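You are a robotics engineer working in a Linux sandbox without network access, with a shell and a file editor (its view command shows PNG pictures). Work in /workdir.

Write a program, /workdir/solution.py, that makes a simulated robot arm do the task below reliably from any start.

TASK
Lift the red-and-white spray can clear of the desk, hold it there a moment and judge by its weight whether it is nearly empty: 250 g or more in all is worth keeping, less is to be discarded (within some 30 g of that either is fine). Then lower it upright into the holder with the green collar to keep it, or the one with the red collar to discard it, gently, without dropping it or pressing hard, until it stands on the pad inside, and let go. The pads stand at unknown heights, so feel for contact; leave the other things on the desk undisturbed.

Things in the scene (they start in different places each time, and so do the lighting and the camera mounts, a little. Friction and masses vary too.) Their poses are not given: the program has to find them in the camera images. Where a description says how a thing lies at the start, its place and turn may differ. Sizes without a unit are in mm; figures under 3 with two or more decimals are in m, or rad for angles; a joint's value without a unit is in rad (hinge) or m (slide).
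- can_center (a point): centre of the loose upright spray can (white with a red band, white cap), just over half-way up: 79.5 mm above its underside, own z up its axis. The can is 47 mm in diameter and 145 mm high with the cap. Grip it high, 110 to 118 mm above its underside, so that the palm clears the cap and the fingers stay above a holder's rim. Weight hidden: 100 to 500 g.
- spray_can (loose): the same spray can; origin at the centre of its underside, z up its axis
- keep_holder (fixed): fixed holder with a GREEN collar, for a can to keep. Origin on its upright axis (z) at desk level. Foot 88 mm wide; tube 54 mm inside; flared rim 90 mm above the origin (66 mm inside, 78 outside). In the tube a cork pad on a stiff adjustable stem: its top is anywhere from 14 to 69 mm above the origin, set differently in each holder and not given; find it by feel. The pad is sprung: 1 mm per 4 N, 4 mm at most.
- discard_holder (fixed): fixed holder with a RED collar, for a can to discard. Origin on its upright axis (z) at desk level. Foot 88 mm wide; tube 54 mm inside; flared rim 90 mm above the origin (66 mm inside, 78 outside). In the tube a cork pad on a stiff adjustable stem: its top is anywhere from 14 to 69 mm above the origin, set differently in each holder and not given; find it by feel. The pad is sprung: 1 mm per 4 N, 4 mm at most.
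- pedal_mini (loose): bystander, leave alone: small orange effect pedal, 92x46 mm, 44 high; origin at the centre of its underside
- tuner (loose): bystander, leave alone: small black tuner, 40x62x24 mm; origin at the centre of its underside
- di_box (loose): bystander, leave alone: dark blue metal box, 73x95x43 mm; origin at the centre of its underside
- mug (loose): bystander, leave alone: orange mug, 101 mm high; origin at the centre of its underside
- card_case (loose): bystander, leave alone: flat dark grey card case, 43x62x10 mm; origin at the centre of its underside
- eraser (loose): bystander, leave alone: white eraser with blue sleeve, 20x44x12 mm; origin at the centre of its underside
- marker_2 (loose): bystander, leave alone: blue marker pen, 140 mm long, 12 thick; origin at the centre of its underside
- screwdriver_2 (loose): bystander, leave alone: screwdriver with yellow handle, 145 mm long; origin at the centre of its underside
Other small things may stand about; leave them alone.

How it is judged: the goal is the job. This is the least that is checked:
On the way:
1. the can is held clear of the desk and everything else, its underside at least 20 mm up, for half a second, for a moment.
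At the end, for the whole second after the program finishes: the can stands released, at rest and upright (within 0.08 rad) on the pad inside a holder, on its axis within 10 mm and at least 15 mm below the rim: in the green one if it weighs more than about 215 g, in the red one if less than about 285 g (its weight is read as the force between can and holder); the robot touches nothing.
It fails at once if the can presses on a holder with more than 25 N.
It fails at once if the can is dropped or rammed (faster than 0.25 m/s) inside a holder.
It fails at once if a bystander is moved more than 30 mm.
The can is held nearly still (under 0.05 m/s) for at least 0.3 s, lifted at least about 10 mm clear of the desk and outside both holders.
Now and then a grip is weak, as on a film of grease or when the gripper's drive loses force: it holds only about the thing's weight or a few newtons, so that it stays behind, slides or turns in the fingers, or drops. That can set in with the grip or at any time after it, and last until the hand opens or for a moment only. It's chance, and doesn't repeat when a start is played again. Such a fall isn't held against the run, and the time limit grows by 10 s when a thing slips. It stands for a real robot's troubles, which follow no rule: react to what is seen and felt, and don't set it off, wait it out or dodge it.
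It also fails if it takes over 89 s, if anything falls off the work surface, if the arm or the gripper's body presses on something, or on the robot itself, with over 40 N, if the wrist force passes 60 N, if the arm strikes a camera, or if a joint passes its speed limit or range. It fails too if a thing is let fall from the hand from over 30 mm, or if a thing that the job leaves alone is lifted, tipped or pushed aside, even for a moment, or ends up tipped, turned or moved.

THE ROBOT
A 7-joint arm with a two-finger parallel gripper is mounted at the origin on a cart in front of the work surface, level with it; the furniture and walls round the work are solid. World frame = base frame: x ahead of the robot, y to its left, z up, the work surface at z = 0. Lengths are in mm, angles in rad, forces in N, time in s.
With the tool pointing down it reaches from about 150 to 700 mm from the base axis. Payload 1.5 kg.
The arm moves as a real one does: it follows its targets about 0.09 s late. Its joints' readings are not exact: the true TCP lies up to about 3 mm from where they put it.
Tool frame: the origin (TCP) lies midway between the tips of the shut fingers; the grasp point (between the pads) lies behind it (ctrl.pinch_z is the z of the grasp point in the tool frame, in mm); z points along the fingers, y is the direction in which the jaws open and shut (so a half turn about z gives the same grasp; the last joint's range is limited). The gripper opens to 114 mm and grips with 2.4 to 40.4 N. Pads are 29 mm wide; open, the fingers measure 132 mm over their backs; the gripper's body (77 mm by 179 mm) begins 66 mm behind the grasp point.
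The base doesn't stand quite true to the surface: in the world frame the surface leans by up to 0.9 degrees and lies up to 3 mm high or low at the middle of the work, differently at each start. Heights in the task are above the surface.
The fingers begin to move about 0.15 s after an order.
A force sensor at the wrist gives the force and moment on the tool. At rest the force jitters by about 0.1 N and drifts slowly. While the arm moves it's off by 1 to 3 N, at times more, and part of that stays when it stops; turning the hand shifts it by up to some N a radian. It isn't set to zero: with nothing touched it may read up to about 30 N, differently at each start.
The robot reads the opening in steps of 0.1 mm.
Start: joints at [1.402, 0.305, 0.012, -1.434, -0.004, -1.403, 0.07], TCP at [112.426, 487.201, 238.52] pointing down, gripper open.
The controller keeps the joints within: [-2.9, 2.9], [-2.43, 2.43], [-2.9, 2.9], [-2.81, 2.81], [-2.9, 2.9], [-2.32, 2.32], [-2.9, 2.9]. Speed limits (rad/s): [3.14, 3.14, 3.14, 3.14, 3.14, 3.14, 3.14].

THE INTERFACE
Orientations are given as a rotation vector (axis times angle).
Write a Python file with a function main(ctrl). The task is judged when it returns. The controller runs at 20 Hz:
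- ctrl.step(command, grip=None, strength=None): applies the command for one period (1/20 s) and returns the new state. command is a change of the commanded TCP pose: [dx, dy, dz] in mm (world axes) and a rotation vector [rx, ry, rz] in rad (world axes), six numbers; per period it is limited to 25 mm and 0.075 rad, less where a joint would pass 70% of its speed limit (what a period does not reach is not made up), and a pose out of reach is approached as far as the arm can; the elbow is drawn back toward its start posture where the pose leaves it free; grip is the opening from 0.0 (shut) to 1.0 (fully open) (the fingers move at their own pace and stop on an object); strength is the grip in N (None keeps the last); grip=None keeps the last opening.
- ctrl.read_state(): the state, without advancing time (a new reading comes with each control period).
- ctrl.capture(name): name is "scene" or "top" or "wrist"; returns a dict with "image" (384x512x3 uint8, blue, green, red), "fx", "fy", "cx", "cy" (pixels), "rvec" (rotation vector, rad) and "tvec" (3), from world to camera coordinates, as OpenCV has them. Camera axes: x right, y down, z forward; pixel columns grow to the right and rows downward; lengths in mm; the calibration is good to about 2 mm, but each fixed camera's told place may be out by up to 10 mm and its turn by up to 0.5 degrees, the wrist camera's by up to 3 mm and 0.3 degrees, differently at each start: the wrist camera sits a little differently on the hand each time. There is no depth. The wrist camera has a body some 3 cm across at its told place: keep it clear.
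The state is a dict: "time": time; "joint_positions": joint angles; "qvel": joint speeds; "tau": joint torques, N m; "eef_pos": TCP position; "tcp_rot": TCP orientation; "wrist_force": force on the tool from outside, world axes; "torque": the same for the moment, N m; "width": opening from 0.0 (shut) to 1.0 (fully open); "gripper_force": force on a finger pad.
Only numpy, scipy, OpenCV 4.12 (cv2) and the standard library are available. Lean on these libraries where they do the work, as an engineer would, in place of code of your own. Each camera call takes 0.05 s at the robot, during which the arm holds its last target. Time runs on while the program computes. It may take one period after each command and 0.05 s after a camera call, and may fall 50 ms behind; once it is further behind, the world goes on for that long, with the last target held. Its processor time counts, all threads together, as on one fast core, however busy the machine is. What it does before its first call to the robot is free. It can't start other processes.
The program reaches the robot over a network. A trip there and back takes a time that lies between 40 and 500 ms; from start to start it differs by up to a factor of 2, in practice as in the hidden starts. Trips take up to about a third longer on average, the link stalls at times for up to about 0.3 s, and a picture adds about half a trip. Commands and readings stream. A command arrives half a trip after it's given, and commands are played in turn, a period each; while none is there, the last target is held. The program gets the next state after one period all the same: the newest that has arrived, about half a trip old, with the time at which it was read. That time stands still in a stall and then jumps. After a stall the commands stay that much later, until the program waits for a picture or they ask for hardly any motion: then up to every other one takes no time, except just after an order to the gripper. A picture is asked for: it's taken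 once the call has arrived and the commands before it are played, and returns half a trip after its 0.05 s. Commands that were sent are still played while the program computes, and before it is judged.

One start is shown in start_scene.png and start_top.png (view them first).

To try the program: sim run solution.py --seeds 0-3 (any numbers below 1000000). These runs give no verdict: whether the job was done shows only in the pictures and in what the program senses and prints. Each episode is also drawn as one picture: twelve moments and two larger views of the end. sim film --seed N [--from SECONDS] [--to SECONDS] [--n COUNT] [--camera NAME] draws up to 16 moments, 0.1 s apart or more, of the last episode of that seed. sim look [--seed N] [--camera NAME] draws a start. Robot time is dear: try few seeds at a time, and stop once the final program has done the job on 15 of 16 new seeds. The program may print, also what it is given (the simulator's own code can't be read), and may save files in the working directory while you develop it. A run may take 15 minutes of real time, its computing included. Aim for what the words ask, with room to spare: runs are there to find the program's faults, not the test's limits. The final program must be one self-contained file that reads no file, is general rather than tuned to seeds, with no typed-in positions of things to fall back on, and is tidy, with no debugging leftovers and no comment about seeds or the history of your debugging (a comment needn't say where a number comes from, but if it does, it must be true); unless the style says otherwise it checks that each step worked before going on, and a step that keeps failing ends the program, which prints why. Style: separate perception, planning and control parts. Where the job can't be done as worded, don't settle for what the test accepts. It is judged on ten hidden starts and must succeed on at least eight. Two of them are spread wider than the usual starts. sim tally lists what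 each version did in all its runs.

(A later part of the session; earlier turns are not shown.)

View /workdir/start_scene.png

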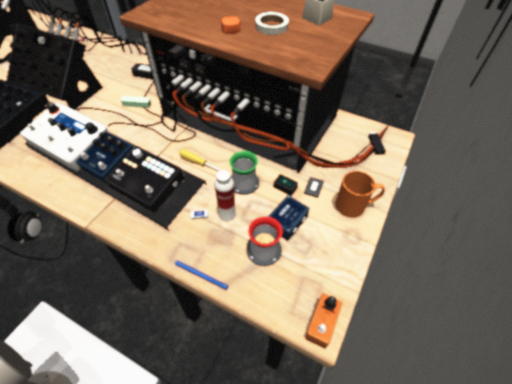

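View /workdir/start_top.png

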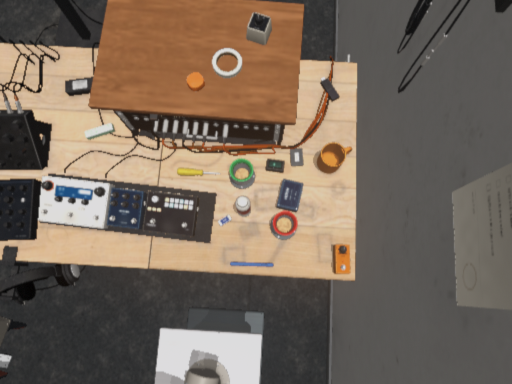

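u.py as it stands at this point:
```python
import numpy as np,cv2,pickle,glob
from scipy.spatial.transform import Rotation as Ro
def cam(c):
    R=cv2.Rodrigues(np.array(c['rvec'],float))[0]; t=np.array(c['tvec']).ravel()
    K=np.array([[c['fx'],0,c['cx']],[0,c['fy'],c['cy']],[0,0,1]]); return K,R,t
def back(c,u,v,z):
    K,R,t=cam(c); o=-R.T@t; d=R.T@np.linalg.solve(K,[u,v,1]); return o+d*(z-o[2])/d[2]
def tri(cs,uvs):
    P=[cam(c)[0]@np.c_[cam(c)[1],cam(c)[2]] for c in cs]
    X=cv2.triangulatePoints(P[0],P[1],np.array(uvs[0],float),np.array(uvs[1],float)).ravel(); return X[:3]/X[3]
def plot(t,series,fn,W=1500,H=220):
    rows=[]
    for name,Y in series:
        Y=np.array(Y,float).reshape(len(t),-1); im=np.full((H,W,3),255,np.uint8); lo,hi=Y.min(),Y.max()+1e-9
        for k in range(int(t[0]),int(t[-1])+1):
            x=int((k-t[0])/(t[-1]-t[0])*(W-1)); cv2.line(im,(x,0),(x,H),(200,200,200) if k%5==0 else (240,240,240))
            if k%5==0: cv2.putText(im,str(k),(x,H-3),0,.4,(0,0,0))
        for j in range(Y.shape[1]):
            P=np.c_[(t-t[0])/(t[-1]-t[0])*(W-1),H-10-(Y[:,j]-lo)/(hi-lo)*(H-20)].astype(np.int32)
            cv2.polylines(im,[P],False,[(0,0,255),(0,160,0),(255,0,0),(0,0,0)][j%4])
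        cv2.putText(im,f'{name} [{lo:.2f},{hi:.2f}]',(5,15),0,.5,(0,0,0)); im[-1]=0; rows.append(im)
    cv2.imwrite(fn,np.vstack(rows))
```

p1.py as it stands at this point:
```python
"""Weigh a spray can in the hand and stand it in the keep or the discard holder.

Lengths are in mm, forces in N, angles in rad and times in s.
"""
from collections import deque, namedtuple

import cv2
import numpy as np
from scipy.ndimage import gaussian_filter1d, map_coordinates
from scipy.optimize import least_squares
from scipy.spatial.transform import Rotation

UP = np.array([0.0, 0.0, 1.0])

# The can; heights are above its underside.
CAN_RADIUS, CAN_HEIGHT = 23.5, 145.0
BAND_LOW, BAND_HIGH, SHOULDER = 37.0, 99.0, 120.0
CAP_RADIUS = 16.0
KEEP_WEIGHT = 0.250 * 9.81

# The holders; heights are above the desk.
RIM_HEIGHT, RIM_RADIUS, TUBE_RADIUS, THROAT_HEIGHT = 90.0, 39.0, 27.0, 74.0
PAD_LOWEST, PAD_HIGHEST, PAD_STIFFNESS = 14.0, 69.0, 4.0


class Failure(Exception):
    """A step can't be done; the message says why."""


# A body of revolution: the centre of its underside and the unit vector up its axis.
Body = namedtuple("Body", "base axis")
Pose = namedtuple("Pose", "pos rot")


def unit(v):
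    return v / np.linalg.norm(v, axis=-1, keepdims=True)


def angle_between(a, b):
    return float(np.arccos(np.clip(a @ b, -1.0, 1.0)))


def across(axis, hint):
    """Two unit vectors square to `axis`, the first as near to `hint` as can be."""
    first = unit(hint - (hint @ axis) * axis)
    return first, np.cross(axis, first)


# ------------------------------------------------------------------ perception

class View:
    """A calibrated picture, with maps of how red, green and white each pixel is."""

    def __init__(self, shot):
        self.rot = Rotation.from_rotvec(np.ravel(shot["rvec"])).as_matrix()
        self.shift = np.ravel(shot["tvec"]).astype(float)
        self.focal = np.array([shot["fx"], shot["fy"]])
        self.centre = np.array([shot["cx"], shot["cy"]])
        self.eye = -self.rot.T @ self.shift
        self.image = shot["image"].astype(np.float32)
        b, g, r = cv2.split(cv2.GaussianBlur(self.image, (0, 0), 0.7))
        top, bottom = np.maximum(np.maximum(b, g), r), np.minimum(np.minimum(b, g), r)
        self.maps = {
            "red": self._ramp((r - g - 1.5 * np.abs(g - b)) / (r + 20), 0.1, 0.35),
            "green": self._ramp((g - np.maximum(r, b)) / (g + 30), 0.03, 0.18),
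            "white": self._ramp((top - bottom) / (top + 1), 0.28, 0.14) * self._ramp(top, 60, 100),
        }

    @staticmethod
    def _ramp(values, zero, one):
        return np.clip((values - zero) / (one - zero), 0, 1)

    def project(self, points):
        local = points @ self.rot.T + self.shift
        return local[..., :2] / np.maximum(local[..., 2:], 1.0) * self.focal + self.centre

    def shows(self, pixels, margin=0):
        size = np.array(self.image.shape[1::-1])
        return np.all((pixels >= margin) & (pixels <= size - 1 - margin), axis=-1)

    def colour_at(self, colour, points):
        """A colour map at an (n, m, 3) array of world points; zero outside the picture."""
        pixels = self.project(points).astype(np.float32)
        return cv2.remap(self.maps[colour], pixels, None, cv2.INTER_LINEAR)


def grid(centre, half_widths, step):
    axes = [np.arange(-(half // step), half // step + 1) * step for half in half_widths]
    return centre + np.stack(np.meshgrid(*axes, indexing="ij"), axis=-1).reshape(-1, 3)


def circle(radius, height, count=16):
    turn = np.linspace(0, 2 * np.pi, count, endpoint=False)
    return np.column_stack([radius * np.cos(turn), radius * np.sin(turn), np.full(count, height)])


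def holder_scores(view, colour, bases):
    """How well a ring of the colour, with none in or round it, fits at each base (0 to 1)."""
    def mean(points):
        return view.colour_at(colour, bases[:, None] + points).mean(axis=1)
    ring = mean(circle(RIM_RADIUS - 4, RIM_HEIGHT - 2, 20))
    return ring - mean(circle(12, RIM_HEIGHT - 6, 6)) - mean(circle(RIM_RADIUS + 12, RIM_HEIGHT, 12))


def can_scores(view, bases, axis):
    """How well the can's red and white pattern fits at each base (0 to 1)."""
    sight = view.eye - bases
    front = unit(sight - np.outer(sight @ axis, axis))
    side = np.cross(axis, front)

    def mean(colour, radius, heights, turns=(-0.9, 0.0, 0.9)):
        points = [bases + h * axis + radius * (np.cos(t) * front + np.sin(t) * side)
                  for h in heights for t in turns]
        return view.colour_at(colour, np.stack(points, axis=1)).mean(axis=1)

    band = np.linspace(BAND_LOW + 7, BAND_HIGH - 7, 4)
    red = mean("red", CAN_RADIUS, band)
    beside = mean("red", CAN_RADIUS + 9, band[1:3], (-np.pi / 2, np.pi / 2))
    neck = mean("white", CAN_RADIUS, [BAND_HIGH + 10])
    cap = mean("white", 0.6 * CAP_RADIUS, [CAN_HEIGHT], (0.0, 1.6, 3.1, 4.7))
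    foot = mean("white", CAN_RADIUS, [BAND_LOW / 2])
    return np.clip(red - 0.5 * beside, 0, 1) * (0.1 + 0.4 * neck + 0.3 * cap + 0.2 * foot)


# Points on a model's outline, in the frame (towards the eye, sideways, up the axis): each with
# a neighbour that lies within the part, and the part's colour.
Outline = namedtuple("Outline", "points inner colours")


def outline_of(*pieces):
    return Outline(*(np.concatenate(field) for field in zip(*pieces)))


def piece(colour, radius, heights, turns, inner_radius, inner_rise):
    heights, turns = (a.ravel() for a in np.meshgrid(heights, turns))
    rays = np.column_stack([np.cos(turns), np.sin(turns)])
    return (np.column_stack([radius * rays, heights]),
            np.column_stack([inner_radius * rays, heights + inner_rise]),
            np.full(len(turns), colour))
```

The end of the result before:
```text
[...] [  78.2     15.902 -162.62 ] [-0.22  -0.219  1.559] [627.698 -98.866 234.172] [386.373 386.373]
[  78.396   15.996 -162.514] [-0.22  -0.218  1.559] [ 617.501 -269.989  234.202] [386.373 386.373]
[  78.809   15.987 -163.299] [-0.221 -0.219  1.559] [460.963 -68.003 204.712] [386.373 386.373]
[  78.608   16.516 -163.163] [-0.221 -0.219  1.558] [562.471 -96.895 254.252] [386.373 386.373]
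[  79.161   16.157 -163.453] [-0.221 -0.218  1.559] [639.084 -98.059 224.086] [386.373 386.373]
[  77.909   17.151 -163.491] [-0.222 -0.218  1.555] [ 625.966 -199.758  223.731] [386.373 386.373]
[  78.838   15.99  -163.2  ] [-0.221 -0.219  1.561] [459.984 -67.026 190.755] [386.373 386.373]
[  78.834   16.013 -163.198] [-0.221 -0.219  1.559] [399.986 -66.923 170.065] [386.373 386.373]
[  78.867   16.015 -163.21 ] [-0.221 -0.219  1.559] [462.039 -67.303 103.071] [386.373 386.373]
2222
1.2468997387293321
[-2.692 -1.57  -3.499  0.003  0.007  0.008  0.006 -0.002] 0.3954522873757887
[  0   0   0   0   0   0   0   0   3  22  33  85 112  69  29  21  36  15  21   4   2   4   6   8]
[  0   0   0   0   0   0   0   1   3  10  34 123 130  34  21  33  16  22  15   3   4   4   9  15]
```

```bash
cd /workdir; python3 - <<'E'
src=open('shape2.py').read().split("a=run(")[0];exec(src)
ims=[]
def can1(v,x):
    b=x[:3];R=23.5;return [arc(v,b,R,0,'near'),arc(v,b,R,x[3],'near'),arc(v,b,R,x[4],'near'),arc(v,b,R,(x[3]+3,x[4]-3),'limb'),arc(v,b,R,(5,x[3]-3),'limb'),arc(v,b,x[5],x[6],'far')]
def can2(v,x): return can1(v,np.r_[x,15,157])[:-1]
for c in [c2[3],c2[4]]: ims.append(run([View(c)],can1,np.array([457,-66.5,3,55,123,15,157.]),''))
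for c,z in [(c2[5],3),(c2[6],3),(c2[7],35)]: ims.append(run([View(c)],can2,np.array([457,-66.5,z,55,123]),''))
run([View(c) for c in [c1[0],c1[5],c2[3],c2[4],c2[5]]],can,np.array([457,-66.5,3,23.,55,123,15,157.]),'c')
cv2.imwrite('m.png',np.hstack(ims))
o=pickle.load(open(glob.glob('d/p_*')[0],'rb'));S=o['scene'];v=View(S)
print(v.project(np.array([[457,-66.5,z] for z in (4,149,161)])))
cv2.imwrite('m2.png',cv2.resize(S['image'][180:260,170:230],None,fx=10,fy=10,interpolation=cv2.INTER_CUBIC))
E
```

View /workdir/m.png

View /workdir/m2.png

```text
[460.41 -66.19  -5.59  56.9  126.93  15.43 161.15] 0.2243018069934556
[462.27 -65.95  -5.12  57.04 128.56  15.46 161.9 ] 0.23442009346157644
[459.92 -65.57  -2.81  56.57 127.82] 0.24039665562591858
[459.91 -66.16  -2.64  56.55 127.81] 0.24058833322484335
[460.15 -66.24  30.1   56.35 127.5 ] 0.24247453424038606
[456.16 -66.56   5.51  22.67  54.98 123.32  14.63 156.67] 0.256560979742336
[[204.4  232.99]
 [194.12 199.02]
 [193.12 195.73]]
<string>:10: RuntimeWarning: invalid value encountered in arccos
```

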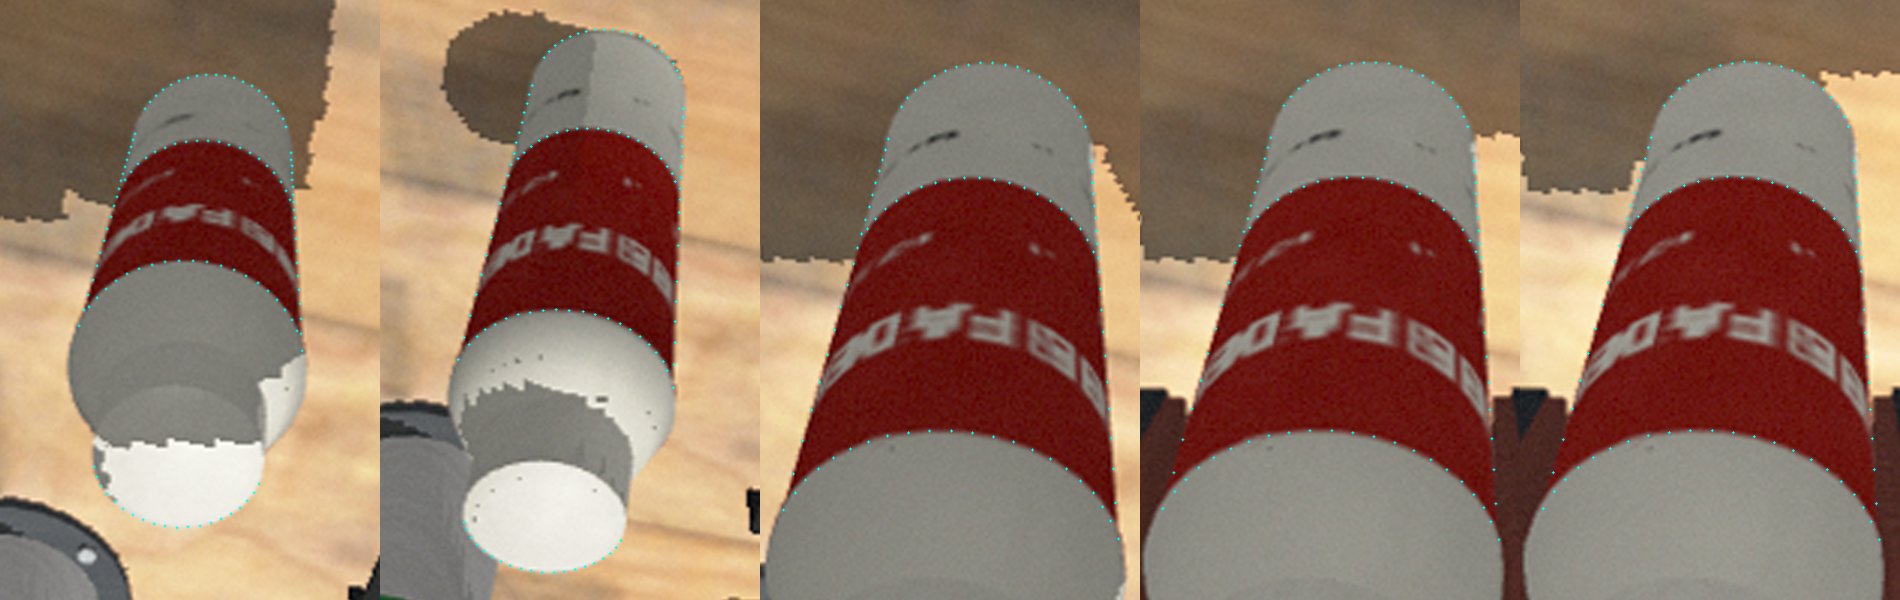

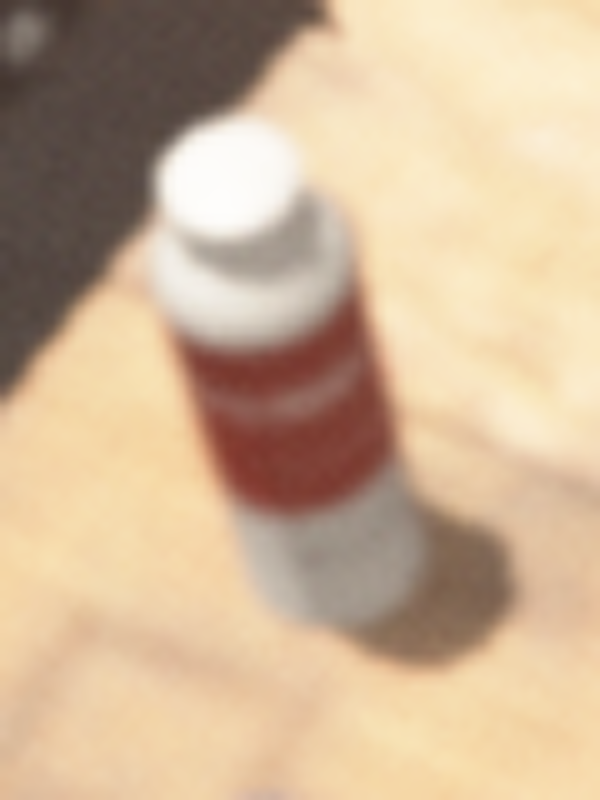

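```bash
cd /workdir; cat > solution.py <<'E'
"""Weigh a spray can in the hand and stand it in the keep or the discard holder.

Lengths are in mm, forces in N, angles in rad and times in s.
"""
from collections import deque, namedtuple

import cv2
import numpy as np
from scipy.ndimage import gaussian_filter1d
from scipy.optimize import least_squares
from scipy.spatial.transform import Rotation

UP = np.array([0.0, 0.0, 1.0])
GRAVITY = 9.81

# The can as measured in wrist pictures; heights are above its underside.
CAN_RADIUS, CAP_RADIUS = 23.15, 15.2
BAND_LOW, BAND_HIGH, CAN_HEIGHT = 55.8, 125.8, 159.0
KEEP_WEIGHT = 0.250 * GRAVITY

# The holders; heights are above the desk. The collar flares from the throat to the rim.
RIM_HEIGHT, RIM_RADIUS = 90.0, 38.0
THROAT_HEIGHT, THROAT_INNER, THROAT_OUTER = 74.0, 27.0, 35.0
PAD_LOWEST, PAD_HIGHEST, PAD_STIFFNESS = 14.0, 69.0, 4.0

# A can or a holder: the centre of its underside and the unit vector up its axis.
Body = namedtuple("Body", "base axis")


class Failure(Exception):
    """The job can't go on; the message says why."""


class Slip(Exception):
    """The can is no longer in the hand and has to be picked up again."""


def unit(v):
    return v / np.linalg.norm(v, axis=-1, keepdims=True)


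def tilt_of(body):
    return float(np.arccos(np.clip(body.axis[2], -1.0, 1.0)))


def level_distance(a, b):
    return float(np.linalg.norm(a[:2] - b[:2]))


# ================================================================== perception

class View:
    """A calibrated picture, with maps of how red, green and white each pixel is."""

    def __init__(self, shot):
        self.rot = Rotation.from_rotvec(np.ravel(shot["rvec"])).as_matrix()
        self.shift = np.ravel(shot["tvec"]).astype(float)
        self.focal = np.array([shot["fx"], shot["fy"]])
        self.centre = np.array([shot["cx"], shot["cy"]])
        self.eye = -self.rot.T @ self.shift
        self.image = shot["image"].astype(np.float32)
        b, g, r = cv2.split(cv2.GaussianBlur(self.image, (0, 0), 0.7))
        most, least = np.maximum(np.maximum(b, g), r), np.minimum(np.minimum(b, g), r)
        self.maps = {
            "red": ramp((r - g - 1.5 * np.abs(g - b)) / (r + 20), 0.1, 0.3),
            "green": ramp((g - np.maximum(r, b)) / (g + 30), 0.02, 0.14),
            "white": ramp((most - least) / (most + 1), 0.3, 0.16) * ramp(most, 55, 90),
        }

    def project(self, points):
        local = points @ self.rot.T + self.shift
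        return local[..., :2] / np.maximum(local[..., 2:], 1.0) * self.focal + self.centre

    def shows(self, pixels, margin):
        size = np.array(self.image.shape[1::-1])
        return np.all((pixels >= margin) & (pixels <= size - 1 - margin), axis=-1)

    def mean_colour(self, colour, points):
        """A colour map's mean over each row of an (n, m, 3) array of world points."""
        return sample(self.maps[colour], self.project(points)).mean(axis=1)


def ramp(values, zero, one):
    return np.clip((values - zero) / (one - zero), 0, 1)


def sample(image, pixels):
    return cv2.remap(image, pixels.astype(np.float32), None, cv2.INTER_LINEAR)


def grid(centre, half_widths, step):
    axes = [np.arange(-(half // step), half // step + 1) * step for half in half_widths]
    return centre + np.stack(np.meshgrid(*axes, indexing="ij"), axis=-1).reshape(-1, 3)


def surface_points(view, bases, axis, radius, heights, turns):
    """Points round an axis for each base; turn 0 faces the camera."""
    sight = view.eye - bases
    front = unit(sight - (sight @ axis)[..., None] * axis)[..., None, :]
    side = np.cross(axis, front)
    heights, turns = (a.reshape(-1, 1) for a in np.meshgrid(heights, turns))
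    return (bases[..., None, :] + heights * axis
            + radius * (np.cos(turns) * front + np.sin(turns) * side))


def holder_scores(view, colour, bases):
    """How well a ring of the colour, with none in or round it, fits at each base (up to 1)."""
    def ring(radius, height, count):
        turns = np.linspace(0, 2 * np.pi, count, endpoint=False)
        return view.mean_colour(colour, surface_points(view, bases, UP, radius, height, turns))

    return (ring(RIM_RADIUS - 3, RIM_HEIGHT - 2, 20) - ring(12, RIM_HEIGHT - 6, 6)
            - ring(RIM_RADIUS + 13, RIM_HEIGHT, 12))


def can_scores(view, bases, axis):
    """How well the can's red and white pattern fits at each base (up to 1)."""
    def patch(colour, radius, heights, turns=(-1.0, 0.0, 1.0)):
        return view.mean_colour(colour, surface_points(view, bases, axis, radius, heights, turns))

    band = np.linspace(BAND_LOW + 5, BAND_HIGH - 5, 4)
    red = patch("red", CAN_RADIUS, band)
    beside = patch("red", CAN_RADIUS + 9, band[2:], (-np.pi / 2, np.pi / 2))
    neck = patch("white", CAN_RADIUS, BAND_HIGH + 7)
    cap = patch("white", 0.7 * CAP_RADIUS, CAN_HEIGHT, (0.0, 1.6, 3.1, 4.7))
    foot = patch("white", CAN_RADIUS, (10, BAND_LOW - 8))
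    return np.clip(red - 0.5 * beside, 0, 1) * (0.1 + 0.4 * neck + 0.3 * cap + 0.2 * foot)


# A stretch of a body's outline: world points, and for each a neighbour inside the coloured part.
Edge = namedtuple("Edge", "colour points inner")


def edge(view, body, colour, radius, heights, turns, inward=0.0, upward=0.0):
    def at(r, h):
        return surface_points(view, body.base, body.axis, r, h, turns)
    return Edge(colour, at(radius, heights), at(radius - inward, np.add(heights, upward)))


def can_outline(view, can):
    sight = view.eye - can.base
    off_axis = np.linalg.norm(np.cross(sight, can.axis))
    limb = np.arccos(min(CAN_RADIUS / off_axis, 0.9))
    near = np.linspace(-0.8, 0.8, 20) * limb
    band, foot = np.linspace(BAND_LOW + 4, BAND_HIGH - 4, 14), np.linspace(5, BAND_LOW - 5, 8)
    return [edge(view, can, "red", CAN_RADIUS, BAND_LOW, near, upward=1),
            edge(view, can, "red", CAN_RADIUS, BAND_HIGH, near, upward=-1),
            edge(view, can, "red", CAN_RADIUS, band, (-limb, limb), inward=1),
            edge(view, can, "white", CAN_RADIUS, foot, (-limb, limb), inward=1),
            edge(view, can, "white", CAN_RADIUS, 0.0, near[::2], upward=1),
            edge(view, can, "white", CAP_RADIUS, CAN_HEIGHT, np.linspace(1.8, 4.5, 10), inward=1)]


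def holder_outline(view, holder, colour):
    sight = view.eye - (holder.base + RIM_HEIGHT * UP)
    slant = np.hypot(*sight[:2]) / sight[2]
    flare = (RIM_RADIUS - THROAT_OUTER) / (RIM_HEIGHT - THROAT_HEIGHT)
    turns = np.linspace(-np.pi, np.pi, 64, endpoint=False)
    low_edge_shows = slant * np.cos(turns) > flare
    return [edge(view, holder, colour, RIM_RADIUS, RIM_HEIGHT, turns[~low_edge_shows], inward=1),
            edge(view, holder, colour, THROAT_OUTER, THROAT_HEIGHT, turns[low_edge_shows], inward=1),
            edge(view, holder, colour, THROAT_INNER, THROAT_HEIGHT, turns[np.abs(turns) > 1.7],
                 inward=-1)]


def hidden_by_can(view, points, can):
    """Which points lie behind the can, seen from the camera."""
    rays = unit(points - view.eye)
    spine = can.base + np.outer(np.linspace(0, CAN_HEIGHT, 20), can.axis) - view.eye
    along = rays @ spine.T
    apart = np.sqrt(np.maximum((spine ** 2).sum(axis=1) - along ** 2, 0))
    in_front = along < np.linalg.norm(points - view.eye, axis=1)[:, None] + CAN_RADIUS
    return np.any(in_front & (apart < CAN_RADIUS + 2), axis=1)


def match_edge(view, stretch, reach, hidden):
    """Search `reach` pixels to either side of an outline for the place where its colour ends.

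    Returns the matched world points, their pixels and normals, and the number of points tried.
    """
    pixels = view.project(stretch.points)
    usable = view.shows(pixels, reach + 3) & ~hidden(stretch.points)
    if not usable.any():
        return np.empty((0, 3)), np.empty((0, 2)), np.empty((0, 2)), 0
    normals = unit(pixels - view.project(stretch.inner))
    if stretch.tangents is not None:
        pass
    return None
E
python3 - <<'E'
s=open('/workdir/solution.py').read()
a=s.index("# A stretch of a body's outline");b=s.index("def can_outline")
s=s[:a]+'''# A stretch of a body's outline: world points, and their normals in the picture, which point out
# of the coloured part.
Edge = namedtuple("Edge", "colour points normals")


def edge(view, body, colour, radius, heights, turns, inward=0.0, upward=0.0):
    """An arc (one height) or lines along the axis; the colour lies inward or upward of it."""
    def at(r, rise=0.0, turn=0.0):
        return surface_points(view, body.base, body.axis, r, np.add(heights, rise),
                              np.add(turns, turn))

    points = at(radius)
    pixels = view.project(points)
    further = at(radius, rise=1.0) if np.ndim(heights) else at(radius, turn=0.01)
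    normals = unit(view.project(further) - pixels)[:, ::-1] * (1, -1)
    outward = pixels - view.project(at(radius - inward, rise=upward))
    return Edge(colour, points, normals * np.sign((normals * outward).sum(axis=1, keepdims=True)))


'''+s[b:]
s=s[:s.index("def match_edge")]+'''def match_edge(view, colour, points, normals, reach):
    """Search `reach` pixels to either side of outline points for the place where the colour ends.

    Returns the pixels found, and which of them are clear edges.
    """
    offsets = np.arange(-reach - 2, reach + 2.01, 0.25)
    lines = view.project(points)[:, None] + offsets[:, None] * normals[:, None]
    coloured = sample(view.maps[colour], lines)
    ends = (coloured[:, :-16] - coloured[:, 16:]) > 0.4
    slope = gaussian_filter1d(sample(view.image, lines), 3, axis=1, order=1)
    contrast = np.linalg.norm(slope, axis=2)[:, 8:-8] * ends
    return lines[np.arange(len(points)), 8 + contrast.argmax(axis=1)], ends.any(axis=1)


def fit_outline(view, guess, outline, spread, hidden):
    """Move a body so that its outline lies on the picture's edges; None if it doesn't fit.

    `spread` is how far the guess may be out: x, y, z, and the turn of its axis.
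    `hidden` tells which world points the camera can't see.
    """
    pivot = guess.base + RIM_HEIGHT * guess.axis
    scale = np.r_[spread[:3], [spread[3]] * 3]

    def moved(points, x):
        return pivot + x[:3] + Rotation.from_rotvec(x[3:]).apply(points - pivot)

    def posed(x):
        return Body(moved(guess.base, x), Rotation.from_rotvec(x[3:]).apply(guess.axis))

    x = np.zeros(6)
    for reach in (8, 4, 2):
        tried, matches = 0, []
        for colour, points, normals in outline(posed(x)):
            seen = view.shows(view.project(points), reach + 2) & ~hidden(points)
            if seen.any():
                pixels, clear = match_edge(view, colour, points[seen], normals[seen], reach)
                matches.append((points[seen][clear], pixels[clear], normals[seen][clear]))
                tried += seen.sum()
        if sum(len(match[0]) for match in matches) < 20:
            return None
        points, pixels, normals = map(np.concatenate, zip(*matches))
        points = pivot + Rotation.from_rotvec(x[3:]).inv().apply(points - pivot - x[:3])

        def misfit(x):
            off = ((view.project(moved(points, x)) - pixels) * normals).sum(axis=1)
            return np.r_[off, 0.5 * x / scale]

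        fit = least_squares(misfit, x, x_scale=scale, loss="soft_l1" if reach > 4 else "cauchy",
                            f_scale=0.5, max_nfev=15, ftol=1e-4)
        x = fit.x
    good = np.sum(np.abs(fit.fun[:-6]) < 1.0)
    return posed(x) if good >= max(20, 0.45 * tried) else None


def desk_in_reach(step):
    bases = grid(np.array([480.0, 0.0, 0.0]), (280, 520, 0), step)
    return bases[np.hypot(bases[:, 0], bases[:, 1]) < 780]


def agreed_place(bases, scores_by_view, slack=25.0):
    """The base that scores best in the first view, backed by the others' best close by."""
    first, *others = scores_by_view
    best = np.argsort(first)[-200:]
    close = np.linalg.norm(bases[best, None, :2] - bases[:, :2], axis=2) < slack
    total = first[best] + sum(np.where(close, scores, 0).max(axis=1) for scores in others)
    return bases[best[total.argmax()]], total.max()


def spot_holder(top, scene, colour):
    """A holder's rough place from the fixed cameras."""
    bases = desk_in_reach(6)
    base, score = agreed_place(bases, [holder_scores(v, colour, bases) for v in (top, scene)])
    if score < 0.6:
        raise Failure(f"no {colour} collar is to be seen")
    return Body(base, UP)


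def spot_standing_can(top, scene):
    """The standing can's rough place from the fixed cameras, or None."""
    bases = desk_in_reach(6)
    caps = top.mean_colour("white", surface_points(top, bases, UP, 12, CAN_HEIGHT, np.arange(6.0)))
    base, score = agreed_place(bases, [can_scores(scene, bases, UP), 0.3 * caps])
    return Body(base, UP) if score > 0.6 else None


def measure_holder(view, colour, guess, slack, can=None):
    """A holder's place from a wrist picture, in which the can may hide part of it; or None."""
    if slack > 0:
        bases = grid(guess.base, (slack, slack, 0), 2)
        guess = Body(bases[holder_scores(view, colour, bases).argmax()], UP)

    def hidden(points):
        return hidden_by_can(view, points, can) if can else np.zeros(len(points), bool)

    return fit_outline(view, guess, lambda body: holder_outline(view, body, colour),
                       (10, 10, 4 if slack else 0.5, 1e-4), hidden)


def measure_can(view, candidates, spread, holders):
    """The can's pose from a wrist picture, or None. `candidates` are (bases, axis) pairs."""
    scored = [(can_scores(view, bases, axis), bases, axis) for bases, axis in candidates]
    scores, bases, axis = max(scored, key=lambda entry: entry[0].max())
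    if scores.max() < 0.3:
        return None

    def hidden(points):
        return np.any([(np.linalg.norm(points[:, :2] - h.base[:2], axis=1) < RIM_RADIUS)
                       & (points[:, 2] < h.base[2] + RIM_HEIGHT) for h in holders], axis=0)

    return fit_outline(view, Body(bases[scores.argmax()], axis),
                       lambda body: can_outline(view, body), spread, hidden)


def measure_standing_can(view, around, slack, holders):
    """The can standing within `slack` (x, y, z) of a place, or None."""
    return measure_can(view, [(grid(around, slack, 3), UP)], (10, 10, 4, 0.003), holders)


def measure_held_can(view, expected, hand, holders):
    """The can between the fingers, where it may have slid or turned; or None."""
    jaw_axis = hand.rot.apply([0, 1, 0])
    grip_height = (hand.pinch - expected.base) @ expected.axis
    candidates = []
    for turn in sorted(np.arange(-0.42, 0.43, 0.03), key=abs):
        swing = Rotation.from_rotvec(turn * jaw_axis)
        axis = swing.apply(expected.axis)
        base = hand.pinch + swing.apply(expected.base - hand.pinch)
        slides = np.arange(85, CAN_HEIGHT + 12, 2.0) - grip_height
        candidates.append((base - np.outer(slides, axis), axis))
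    return measure_can(view, candidates, (6, 6, 6, 0.05), holders)


# ==================================================================== planning

PINCH_Z = -11.5         # the grasp point along the tool's z axis
GRIP_HEIGHT = 114.0     # of the grasp point above the can's underside
LEAN = 0.26             # the hand leans back toward the base: more reach, and room for furniture
WRIST_TURN = 2.84       # from facing outward; brings the wrist camera round to the base's side
LOOK_HEIGHT = 210.0     # of the grasp point above the underside of what is looked at
WEIGH_HEIGHT = 32.0     # of the can's underside above the desk
CARRY_HEIGHT = 118.0    # likewise; clears the rims and the mug
ENTRY_HEIGHT = RIM_HEIGHT + 12.0


class Hand(namedtuple("Hand", "pinch angles")):
    """A pose of the hand: its grasp point, and its yaw, lean and roll from pointing down.

    The yaw is not wrapped, so it also says which way round the last joint is wound.
    """
    DOWN = Rotation.from_euler("x", np.pi)

    @classmethod
    def from_state(cls, state, near_yaw):
        rot = Rotation.from_rotvec(state["tcp_rot"])
        angles = (rot * cls.DOWN.inv()).as_euler("ZYX")
        angles[0] += 2 * np.pi * np.round((near_yaw - angles[0]) / (2 * np.pi))
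        return cls(state["eef_pos"] + rot.apply([0, 0, PINCH_Z]), angles)

    @property
    def rot(self):
        return Rotation.from_euler("ZYX", self.angles) * self.DOWN

    @property
    def tcp(self):
        return self.pinch - self.rot.apply([0, 0, PINCH_Z])

    def shifted(self, offset):
        return Hand(self.pinch + offset, self.angles)

    def at_height(self, z):
        return self.shifted((z - self.pinch[2]) * UP)

    def to_tool(self, body):
        inverse = self.rot.inv()
        return Body(inverse.apply(body.base - self.pinch), inverse.apply(body.axis))

    def to_world(self, body):
        rot = self.rot
        return Body(self.pinch + rot.apply(body.base), rot.apply(body.axis))


def azimuth(point):
    return np.arctan2(point[1], point[0])


def hand_above(base, height):
    """The working pose with the grasp point straight above a place."""
    return Hand(base + height * UP, np.array([azimuth(base) - WRIST_TURN, LEAN, 0.0]))


def hand_holding(held, base):
    """The pose that puts the held can (given in the tool frame) upright with its underside at base."""
    hand = hand_above(base, 0.0)
    upright_lean = np.arctan2(-held.axis[0], -held.axis[2])
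    if abs(upright_lean - LEAN) > 0.025:
        hand.angles[1] = upright_lean
    return hand.shifted(base - hand.to_world(held).base)


def path(start, goal, speed, period):
    """Poses, one a period, from rest to rest; long moves swing round the base."""
    swing = level_distance(start.pinch, goal.pinch) > 300

    def coordinates(hand):
        x, y, z = hand.pinch
        return np.r_[(np.hypot(x, y), np.arctan2(y, x), z) if swing else hand.pinch, hand.angles]

    a, b = coordinates(start), coordinates(goal)
    distance = np.linalg.norm(goal.pinch - start.pinch)
    turn = np.linalg.norm(goal.angles - start.angles)
    duration = max(distance / speed, turn / 1.2) + min(0.6, 0.2 + distance / 60 + turn * 4)
    count = int(np.ceil(duration / period))
    times = (np.arange(count) + 0.5) * period
    pace = np.sin(np.pi / 2 * np.clip(np.minimum(times, count * period - times) / 0.6, 0, 1)) ** 2
    for share in np.cumsum(pace) / pace.sum():
        c = a + share * (b - a)
        yield Hand(np.array([c[0] * np.cos(c[1]), c[0] * np.sin(c[1]), c[2]]) if swing else c[:3],
                   c[3:])


def choose_holder(weight):
    return "green" if weight >= KEEP_WEIGHT else "red"


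# ===================================================================== control

PERIOD = 0.05
FULL_OPENING, WORK_OPENING = 114.0, 76.0
GRIP_FORCE = 32.0
BUMP_FORCE = 15.0       # a free move stops when the force changes by this much
TOUCH_FORCE = 1.3       # a rise of the vertical force that counts as a touch
FEEL_LEAD = 3.8         # how far the command may run ahead of the last reading when feeling


class Arm:
    """Motion, gripper and force sensing over a link with delay."""

    def __init__(self, ctrl):
        self.ctrl = ctrl
        self.readings = deque([ctrl.read_state()], maxlen=40)
        self.target = Hand.from_state(self.state, azimuth(self.state["eef_pos"]))

    @property
    def state(self):
        return self.readings[-1]

    @property
    def hand(self):
        return Hand.from_state(self.state, self.target.angles[0])

    @property
    def opening(self):
        return self.state["width"] * FULL_OPENING

    def recent(self, key, count):
        return np.array([state[key] for state in list(self.readings)[-count:]])

    def force(self, count=3):
        return self.recent("wrist_force", count).mean(axis=0)

    def _take(self, state):
        fresh = state["time"] > self.state["time"]
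        if fresh:
            self.readings.append(state)
        return fresh

    def step(self, target=None, **gripper):
        """Command one period; tells whether a new reading came."""
        target = target or self.target
        command = np.r_[target.tcp - self.target.tcp,
                        (target.rot * self.target.rot.inv()).as_rotvec()]
        self.target = target
        return self._take(self.ctrl.step(command, **gripper))

    def wait(self, readings):
        while readings > 0:
            readings -= self.step()

    def wait_until(self, condition, readings):
        for _ in range(readings):
            self.wait(1)
            if condition():
                return True
        return False

    def look(self, camera="wrist"):
        view = View(self.ctrl.capture(camera))
        self._take(self.ctrl.read_state())
        return view

    def is_still(self):
        return (np.ptp(self.recent("eef_pos", 4), axis=0).max() < 0.25
                and np.abs(self.recent("qvel", 2)).max() < 0.04)

    def settle(self):
        """Wait for the arm to rest at its target, or take the pose it rests at for the target."""
        def arrived():
            return self.is_still() and np.linalg.norm(self.hand.pinch - self.target.pinch) < 0.8

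        if self.wait_until(arrived, 28):
            return True
        if not self.wait_until(self.is_still, 40):
            raise Failure("the arm doesn't come to rest")
        if arrived():
            return True
        self.target = self.hand
        return False

    def travel(self, goal, speed=200.0, interrupt=None):
        """Command a move without waiting for its end; False if `interrupt` cut it short."""
        before = self.force()
        for pose in path(self.target, goal, speed, PERIOD):
            self.step(pose)
            if np.linalg.norm(self.force() - before) > BUMP_FORCE:
                for back in path(self.target, self.hand.shifted(5 * UP), speed, PERIOD):
                    self.step(back)
                raise Failure("the hand ran into something")
            if interrupt and interrupt():
                return False
        return True

    def move(self, goal, speed=200.0, tolerance=1.5):
        """Move to a pose and come to rest there."""
        for _ in range(3):
            self.travel(goal, speed)
            if self.settle() or np.linalg.norm(self.hand.pinch - goal.pinch) < tolerance:
                return
        raise Failure(f"the hand can't reach {np.round(goal.pinch)}")

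    def resting_force(self, readings=10):
        self.wait(readings)
        return self.force(readings)

    def set_opening(self, opening):
        self.step(grip=opening / FULL_OPENING)

    def open(self):
        self.set_opening(WORK_OPENING)
        if not self.wait_until(lambda: self.opening > WORK_OPENING - 4, 60):
            raise Failure("the gripper doesn't open")

    def close(self):
        self.step(grip=0.0, strength=GRIP_FORCE)
        self.wait_until(lambda: self.opening < WORK_OPENING - 10
                        and np.ptp(self.recent("width", 4)) * FULL_OPENING < 0.25, 60)

    def feel_down(self, lowest, weight):
        """Lower the held can until something bears its weight; False if nothing does by `lowest`.

        The command never runs more than FEEL_LEAD ahead of the newest reading, which bounds the
        force of the touch whatever the link's delay.
        """
        hanging = self.resting_force(5)
        trigger = TOUCH_FORCE
        while self.opening > CAP_RADIUS:
            load = self.force() - hanging
            if load[2] > trigger:
                self.wait(12)
                self.wait_until(self.is_still, 20)
                borne = self.force(4)[2] - hanging[2]
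                if borne > weight + 1.0:
                    self.travel(self.target.shifted((borne - weight - 1.0) / PAD_STIFFNESS * UP))
                    return True
                trigger = max(borne, 0.0) + TOUCH_FORCE
                continue
            height = self.hand.pinch[2]
            if height < lowest:
                return False
            room = FEEL_LEAD - (height - self.target.pinch[2])
            shift = -np.clip(room / 3, 0.0, 0.5) * UP
            if np.linalg.norm(load[:2]) > 1.5 and level_distance(self.hand.pinch, self.target.pinch) < 1.5:
                shift[:2] = 0.12 * unit(load[:2])
            self.step(self.target.shifted(shift))
        return False


# ===================================================================== the job

class Job:
    def __init__(self, ctrl):
        self.arm = Arm(ctrl)
        self.holders = {}
        self.weight = None

    @property
    def desk_height(self):
        return np.mean([holder.base[2] for holder in self.holders.values()])

    def run(self):
        can = self.survey()
        for _ in range(4):
            try:
                self.deliver(self.pick_up(can))
            except Slip as slip:
                print(f"Slip: {slip}.")
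            can = self.find_can_again()
            if self.is_delivered(can):
                print(f"Done: the can stands in the {choose_holder(self.weight)} holder.")
                return
        raise Failure("the can is not in its holder after four tries")

    # ---- finding things

    def survey(self):
        """Find the holders and the can with the fixed cameras, then look closely at each."""
        top, scene = self.arm.look("top"), self.arm.look("scene")
        rough = {colour: spot_holder(top, scene, colour) for colour in ("green", "red")}
        can = spot_standing_can(top, scene)
        if can is None:
            raise Failure("no standing can is to be seen")
        for colour in sorted(rough, key=lambda c: -azimuth(rough[c].base)):
            self.holders[colour] = self.inspect(
                f"the {colour} holder", rough[colour].base,
                lambda view: measure_holder(view, colour, rough[colour], 36))
        return self.inspect_standing_can(can.base)

    def inspect(self, name, base, measure):
        """Measure a thing with the wrist camera, trying other viewpoints if need be."""
        for offset in ([0, 0, 0], [-30, 20, 20], [-30, -20, 0]):
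            self.arm.move(hand_above(base + offset, LOOK_HEIGHT), tolerance=12)
            body = measure(self.arm.look())
            if body:
                return body
        raise Failure(f"the wrist camera can't make out {name}")

    def inspect_standing_can(self, base):
        base = np.r_[base[:2], self.desk_height]
        return self.inspect("the can", base, lambda view: measure_standing_can(
            view, base, (36, 36, 0), self.holders.values()))

    def holder_round(self, point, slack):
        """The colour of the holder whose axis passes within `slack` of a point, or None."""
        return next((colour for colour, holder in self.holders.items()
                     if level_distance(holder.base, point) < slack), None)

    def find_can_again(self):
        """Open the hand, back off and see where the can has ended up."""
        arm = self.arm
        arm.open()
        arm.move(arm.target.at_height(max(arm.target.pinch[2] + 90, self.desk_height + LOOK_HEIGHT)))
        view, holders = arm.look(), self.holders.values()
        colour = self.holder_round(arm.hand.pinch, 60)
        if colour:
            middle = self.holders[colour].base + (PAD_LOWEST + PAD_HIGHEST) / 2 * UP
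            can = measure_standing_can(view, middle, (3, 3, 33), holders)
            if can:
                return can
        can = measure_standing_can(view, np.r_[arm.hand.pinch[:2], self.desk_height], (45, 45, 0),
                                   holders)
        return can or self.search_desk()

    def search_desk(self):
        """Swing the arm out of the fixed cameras' way and look for the can all over the desk."""
        arm = self.arm
        bearing = max(azimuth(holder.base) for holder in self.holders.values()) + 0.6
        aside = 420 * np.array([np.cos(bearing), np.sin(bearing), 0.0])
        arm.move(hand_above(aside, LOOK_HEIGHT + 50), tolerance=12)
        top, scene = arm.look("top"), arm.look("scene")
        can = spot_standing_can(top, scene)
        if can is None:
            raise Failure("the can no longer stands anywhere")
        return self.inspect_standing_can(can.base)

    def is_delivered(self, can):
        if self.weight is None:
            return False
        holder = self.holders[choose_holder(self.weight)]
        return (level_distance(can.base, holder.base) < 10
                and can.base[2] - holder.base[2] < PAD_HIGHEST + 6)

    def look_at_held_can(self, held):
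        """A wrist picture and the can's pose in it, or None for the pose if it's not in the hand."""
        view, hand = self.arm.look(), self.arm.hand
        if self.arm.opening < CAP_RADIUS:
            return view, None
        return view, measure_held_can(view, hand.to_world(held), hand, self.holders.values())

    # ---- handling the can

    def pick_up(self, can):
        """Grip the standing can, lift and weigh it; returns its pose in the tool frame."""
        arm = self.arm
        arm.set_opening(WORK_OPENING)
        arm.move(hand_above(can.base, CAN_HEIGHT + 30))
        tares = [arm.resting_force()[2]]
        arm.move(hand_above(can.base, GRIP_HEIGHT), speed=120)
        tares.append(arm.resting_force()[2])
        arm.close()
        if abs(arm.opening - 2 * CAN_RADIUS) > 3:
            raise Slip("the fingers didn't close on the can's body")
        if arm.state["gripper_force"] < GRIP_FORCE / 2:
            raise Slip("the grip is weak")
        gripped = arm.hand
        held = gripped.to_tool(can)

        lift = WEIGH_HEIGHT
        if self.holder_round(can.base, RIM_RADIUS):
            lift = self.desk_height + CARRY_HEIGHT - can.base[2]
        arm.move(gripped.shifted(lift * UP), speed=80)
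        weight = self.weigh(np.mean(tares))
        _, seen = self.look_at_held_can(held)
        if seen is None or np.linalg.norm(seen.base - arm.hand.to_world(held).base) > 6:
            arm.feel_down(gripped.pinch[2] - 5, max(weight, 0.0))
            raise Slip("the can slid in the fingers as it was lifted")
        self.weight = weight
        print(f"The can weighs {1000 * weight / GRAVITY:.0f} g.")
        return arm.hand.to_tool(seen)

    def weigh(self, tare):
        """The held weight. Each move leaves another small offset, so a close call is repeated."""
        weights = [tare - self.arm.resting_force(14)[2]]
        for rise in (8.0, -8.0):
            if abs(np.mean(weights) - KEEP_WEIGHT) > 0.5:
                break
            self.arm.move(self.arm.target.shifted(rise * UP))
            weights.append(tare - self.arm.resting_force()[2])
        return float(np.mean(weights))

    def deliver(self, held):
        """Carry the can to its holder and lower it until the pad bears it."""
        arm, colour = self.arm, choose_holder(self.weight)
        for _ in range(3):
            held = self.carry(held, colour)
            held = self.line_up(held, colour)
            holder = self.holders[colour]
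            lowest = hand_holding(held, holder.base + (PAD_LOWEST - 8) * UP).pinch[2]
            borne = arm.feel_down(lowest, self.weight)
            _, seen = self.look_at_held_can(held)
            if arm.opening < CAP_RADIUS:
                raise Slip("the can slid out of the fingers at the holder")
            can = seen or arm.hand.to_world(held)
            slid_up = can.base[2] > arm.hand.to_world(held).base[2] + 5
            if (borne or slid_up) and self.is_delivered(can):
                return
            held = arm.hand.to_tool(can)
            print("The can is not on the pad; lifting it to try again.")
        raise Failure("the can doesn't go down onto the pad")

    def carry(self, held, colour):
        """Bring the can over a holder, rising further if it slides down in the fingers."""
        arm, holder = self.arm, self.holders[colour]
        for _ in range(3):
            opening = arm.opening
            over = hand_holding(held, holder.base + CARRY_HEIGHT * UP)
            stops = (arm.target.at_height(over.pinch[2]), over,
                     over.shifted((ENTRY_HEIGHT - CARRY_HEIGHT) * UP))
            if all(arm.travel(stop, interrupt=lambda: arm.opening < opening - 2) for stop in stops):
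                arm.settle()
                return held
            arm.settle()
            _, seen = self.look_at_held_can(held)
            if seen is None:
                break
            held = arm.hand.to_tool(seen)
        raise Slip("the can slid out of the fingers on the way")

    def line_up(self, held, colour):
        """Centre the can over the holder, measuring both in the same picture."""
        arm = self.arm
        for _ in range(4):
            view, can = self.look_at_held_can(held)
            if arm.opening < CAP_RADIUS:
                raise Slip("the can slid out of the fingers above the holder")
            can = can or arm.hand.to_world(held)
            held = arm.hand.to_tool(can)
            holder = measure_holder(view, colour, self.holders[colour], 0, can)
            if holder is None or level_distance(holder.base, self.holders[colour].base) > 6:
                holder = self.holders[colour]
            self.holders[colour] = holder
            height = min(can.base[2], holder.base[2] + ENTRY_HEIGHT)
            error = level_distance(can.base, holder.base)
            if error > 3:
                height = holder.base[2] + ENTRY_HEIGHT
                arm.travel(arm.target.shifted(max(height - can.base[2], 0.0) * UP))
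            arm.move(hand_holding(held, np.r_[holder.base[:2], height]))
            if error < 5 and tilt_of(can) < 0.05:
                return held
        raise Failure("the can can't be lined up with the holder")


def main(ctrl):
    try:
        Job(ctrl).run()
    except Failure as failure:
        print(f"Stopped: {failure}.")
'''
open('/workdir/solution.py','w').write(s)
E
cat > t1.py <<'E'
from u import *
import time
from solution import *
np.set_printoptions(precision=2,suppress=True,linewidth=200)
o=pickle.load(open(glob.glob('d/p_*')[0],'rb'));T,S=View(o['top']),View(o['scene'])
t=time.time();H={c:spot_holder(T,S,c) for c in('green','red')};can=spot_standing_can(T,S);print(H,can,time.time()-t)
log,c1=pickle.load(open('d/e1.pkl','rb'));log,c2=pickle.load(open('d/e2.pkl','rb'))
for col,cs in(('green',[c1[0],c1[3],c1[4],c2[0],c2[1],c2[2],c2[3]]),('red',[c1[4],c2[2]])):
  for c in cs: t=time.time();print(col,measure_holder(View(c),col,H[col],36),time.time()-t)
for c in [c1[0],c1[5],c2[3],c2[4],c2[5]]: t=time.time();k=measure_standing_can(View(c),can.base+[0,0,3],(36,36,0),H.values());print(k,time.time()-t)
held=Hand.from_state(c2[5]['s'],-3).to_tool(k)
for c in c2[5:]:
  h=Hand.from_state(c['s'],-3);t=time.time();r=measure_held_can(View(c),h.to_world(held),h,H.values());print(r,h.to_tool(r),time.time()-t)
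print(h.angles,hand_holding(h.to_tool(r),np.array([500,0,0.])))
for s in range(100,140):
  v=View(dict(o['top'],image=cv2.imread(f'L/w_{s}.png')));B=desk_in_reach(6);r=[]
  for col in('green','red'):
    sc=holder_scores(v,col,B);b=B[sc.argmax()];r+=[b[:2],sc.max().round(2),sc[np.linalg.norm(B-b,axis=1)>80].max().round(2)]
  print(s,*r)
E
python3 t1.py
```

```text
{'green': Body(base=array([ 636., -102.,    0.]), axis=array([0., 0., 1.])), 'red': Body(base=array([ 624., -270.,    0.]), axis=array([0., 0., 1.]))} Body(base=array([456., -66.,   0.]), axis=array([0., 0., 1.])) 1.1736531257629395
green Body(base=array([642.03, -98.43,  -0.89]), axis=array([ 0., -0.,  1.])) 0.05348658561706543
green Body(base=array([636.55, -98.56,   3.99]), axis=array([ 0., -0.,  1.])) 0.04260063171386719
green Body(base=array([638.62, -95.83,  -3.81]), axis=array([0., 0., 1.])) 0.036882877349853516
green Body(base=array([641.4 , -98.49,  -1.2 ]), axis=array([0., 0., 1.])) 0.03318905830383301
green Body(base=array([638.06, -98.56,   2.09]), axis=array([0., 0., 1.])) 0.03340005874633789
green Body(base=array([639.62, -96.7 ,  -1.69]), axis=array([0., 0., 1.])) 0.034551143646240234
green Body(base=array([639.18, -97.93,   3.89]), axis=array([0., 0., 1.])) 0.03649187088012695
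red Body(base=array([ 624.05, -269.22,    3.45]), axis=array([0., 0., 1.])) 0.03515481948852539
red Body(base=array([ 625.75, -269.27,    1.62]), axis=array([ 0., -0.,  1.])) 0.03675103187561035
Body(base=array([458.19, -67.09,  -0.19]), axis=array([-0.01, -0.  ,  1.  ])) 0.03635144233703613
Body(base=array([457.96, -66.46,  -0.96]), axis=array([-0.01, -0.  ,  1.  ])) 0.03954625129699707
Body(base=array([458.76, -66.36,  -0.56]), axis=array([-0., -0.,  1.])) 0.04127001762390137
Body(base=array([459.27, -66.12,   0.04]), axis=array([ 0., -0.,  1.])) 0.0413358211517334
Body(base=array([458.09, -65.77,   0.88]), axis=array([ 0., -0.,  1.])) 0.039633989334106445
Traceback (most recent call last):
  File "/workdir/t1.py", line 13, in <module>
    h=Hand.from_state(c['s'],-3);t=time.time();r=measure_held_can(View(c),h.to_world(held),h,H.values());print(r,h.to_tool(r),time.time()-t)
                                                                                                                 ~~~~~~~~~^^^
  File "/workdir/solution.py", line 359, in to_tool
    return Body(inverse.apply(body.base - self.pinch), inverse.apply(body.axis))
                              ^^^^^^^^^
AttributeError: 'NoneType' object has no attribute 'base'
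```

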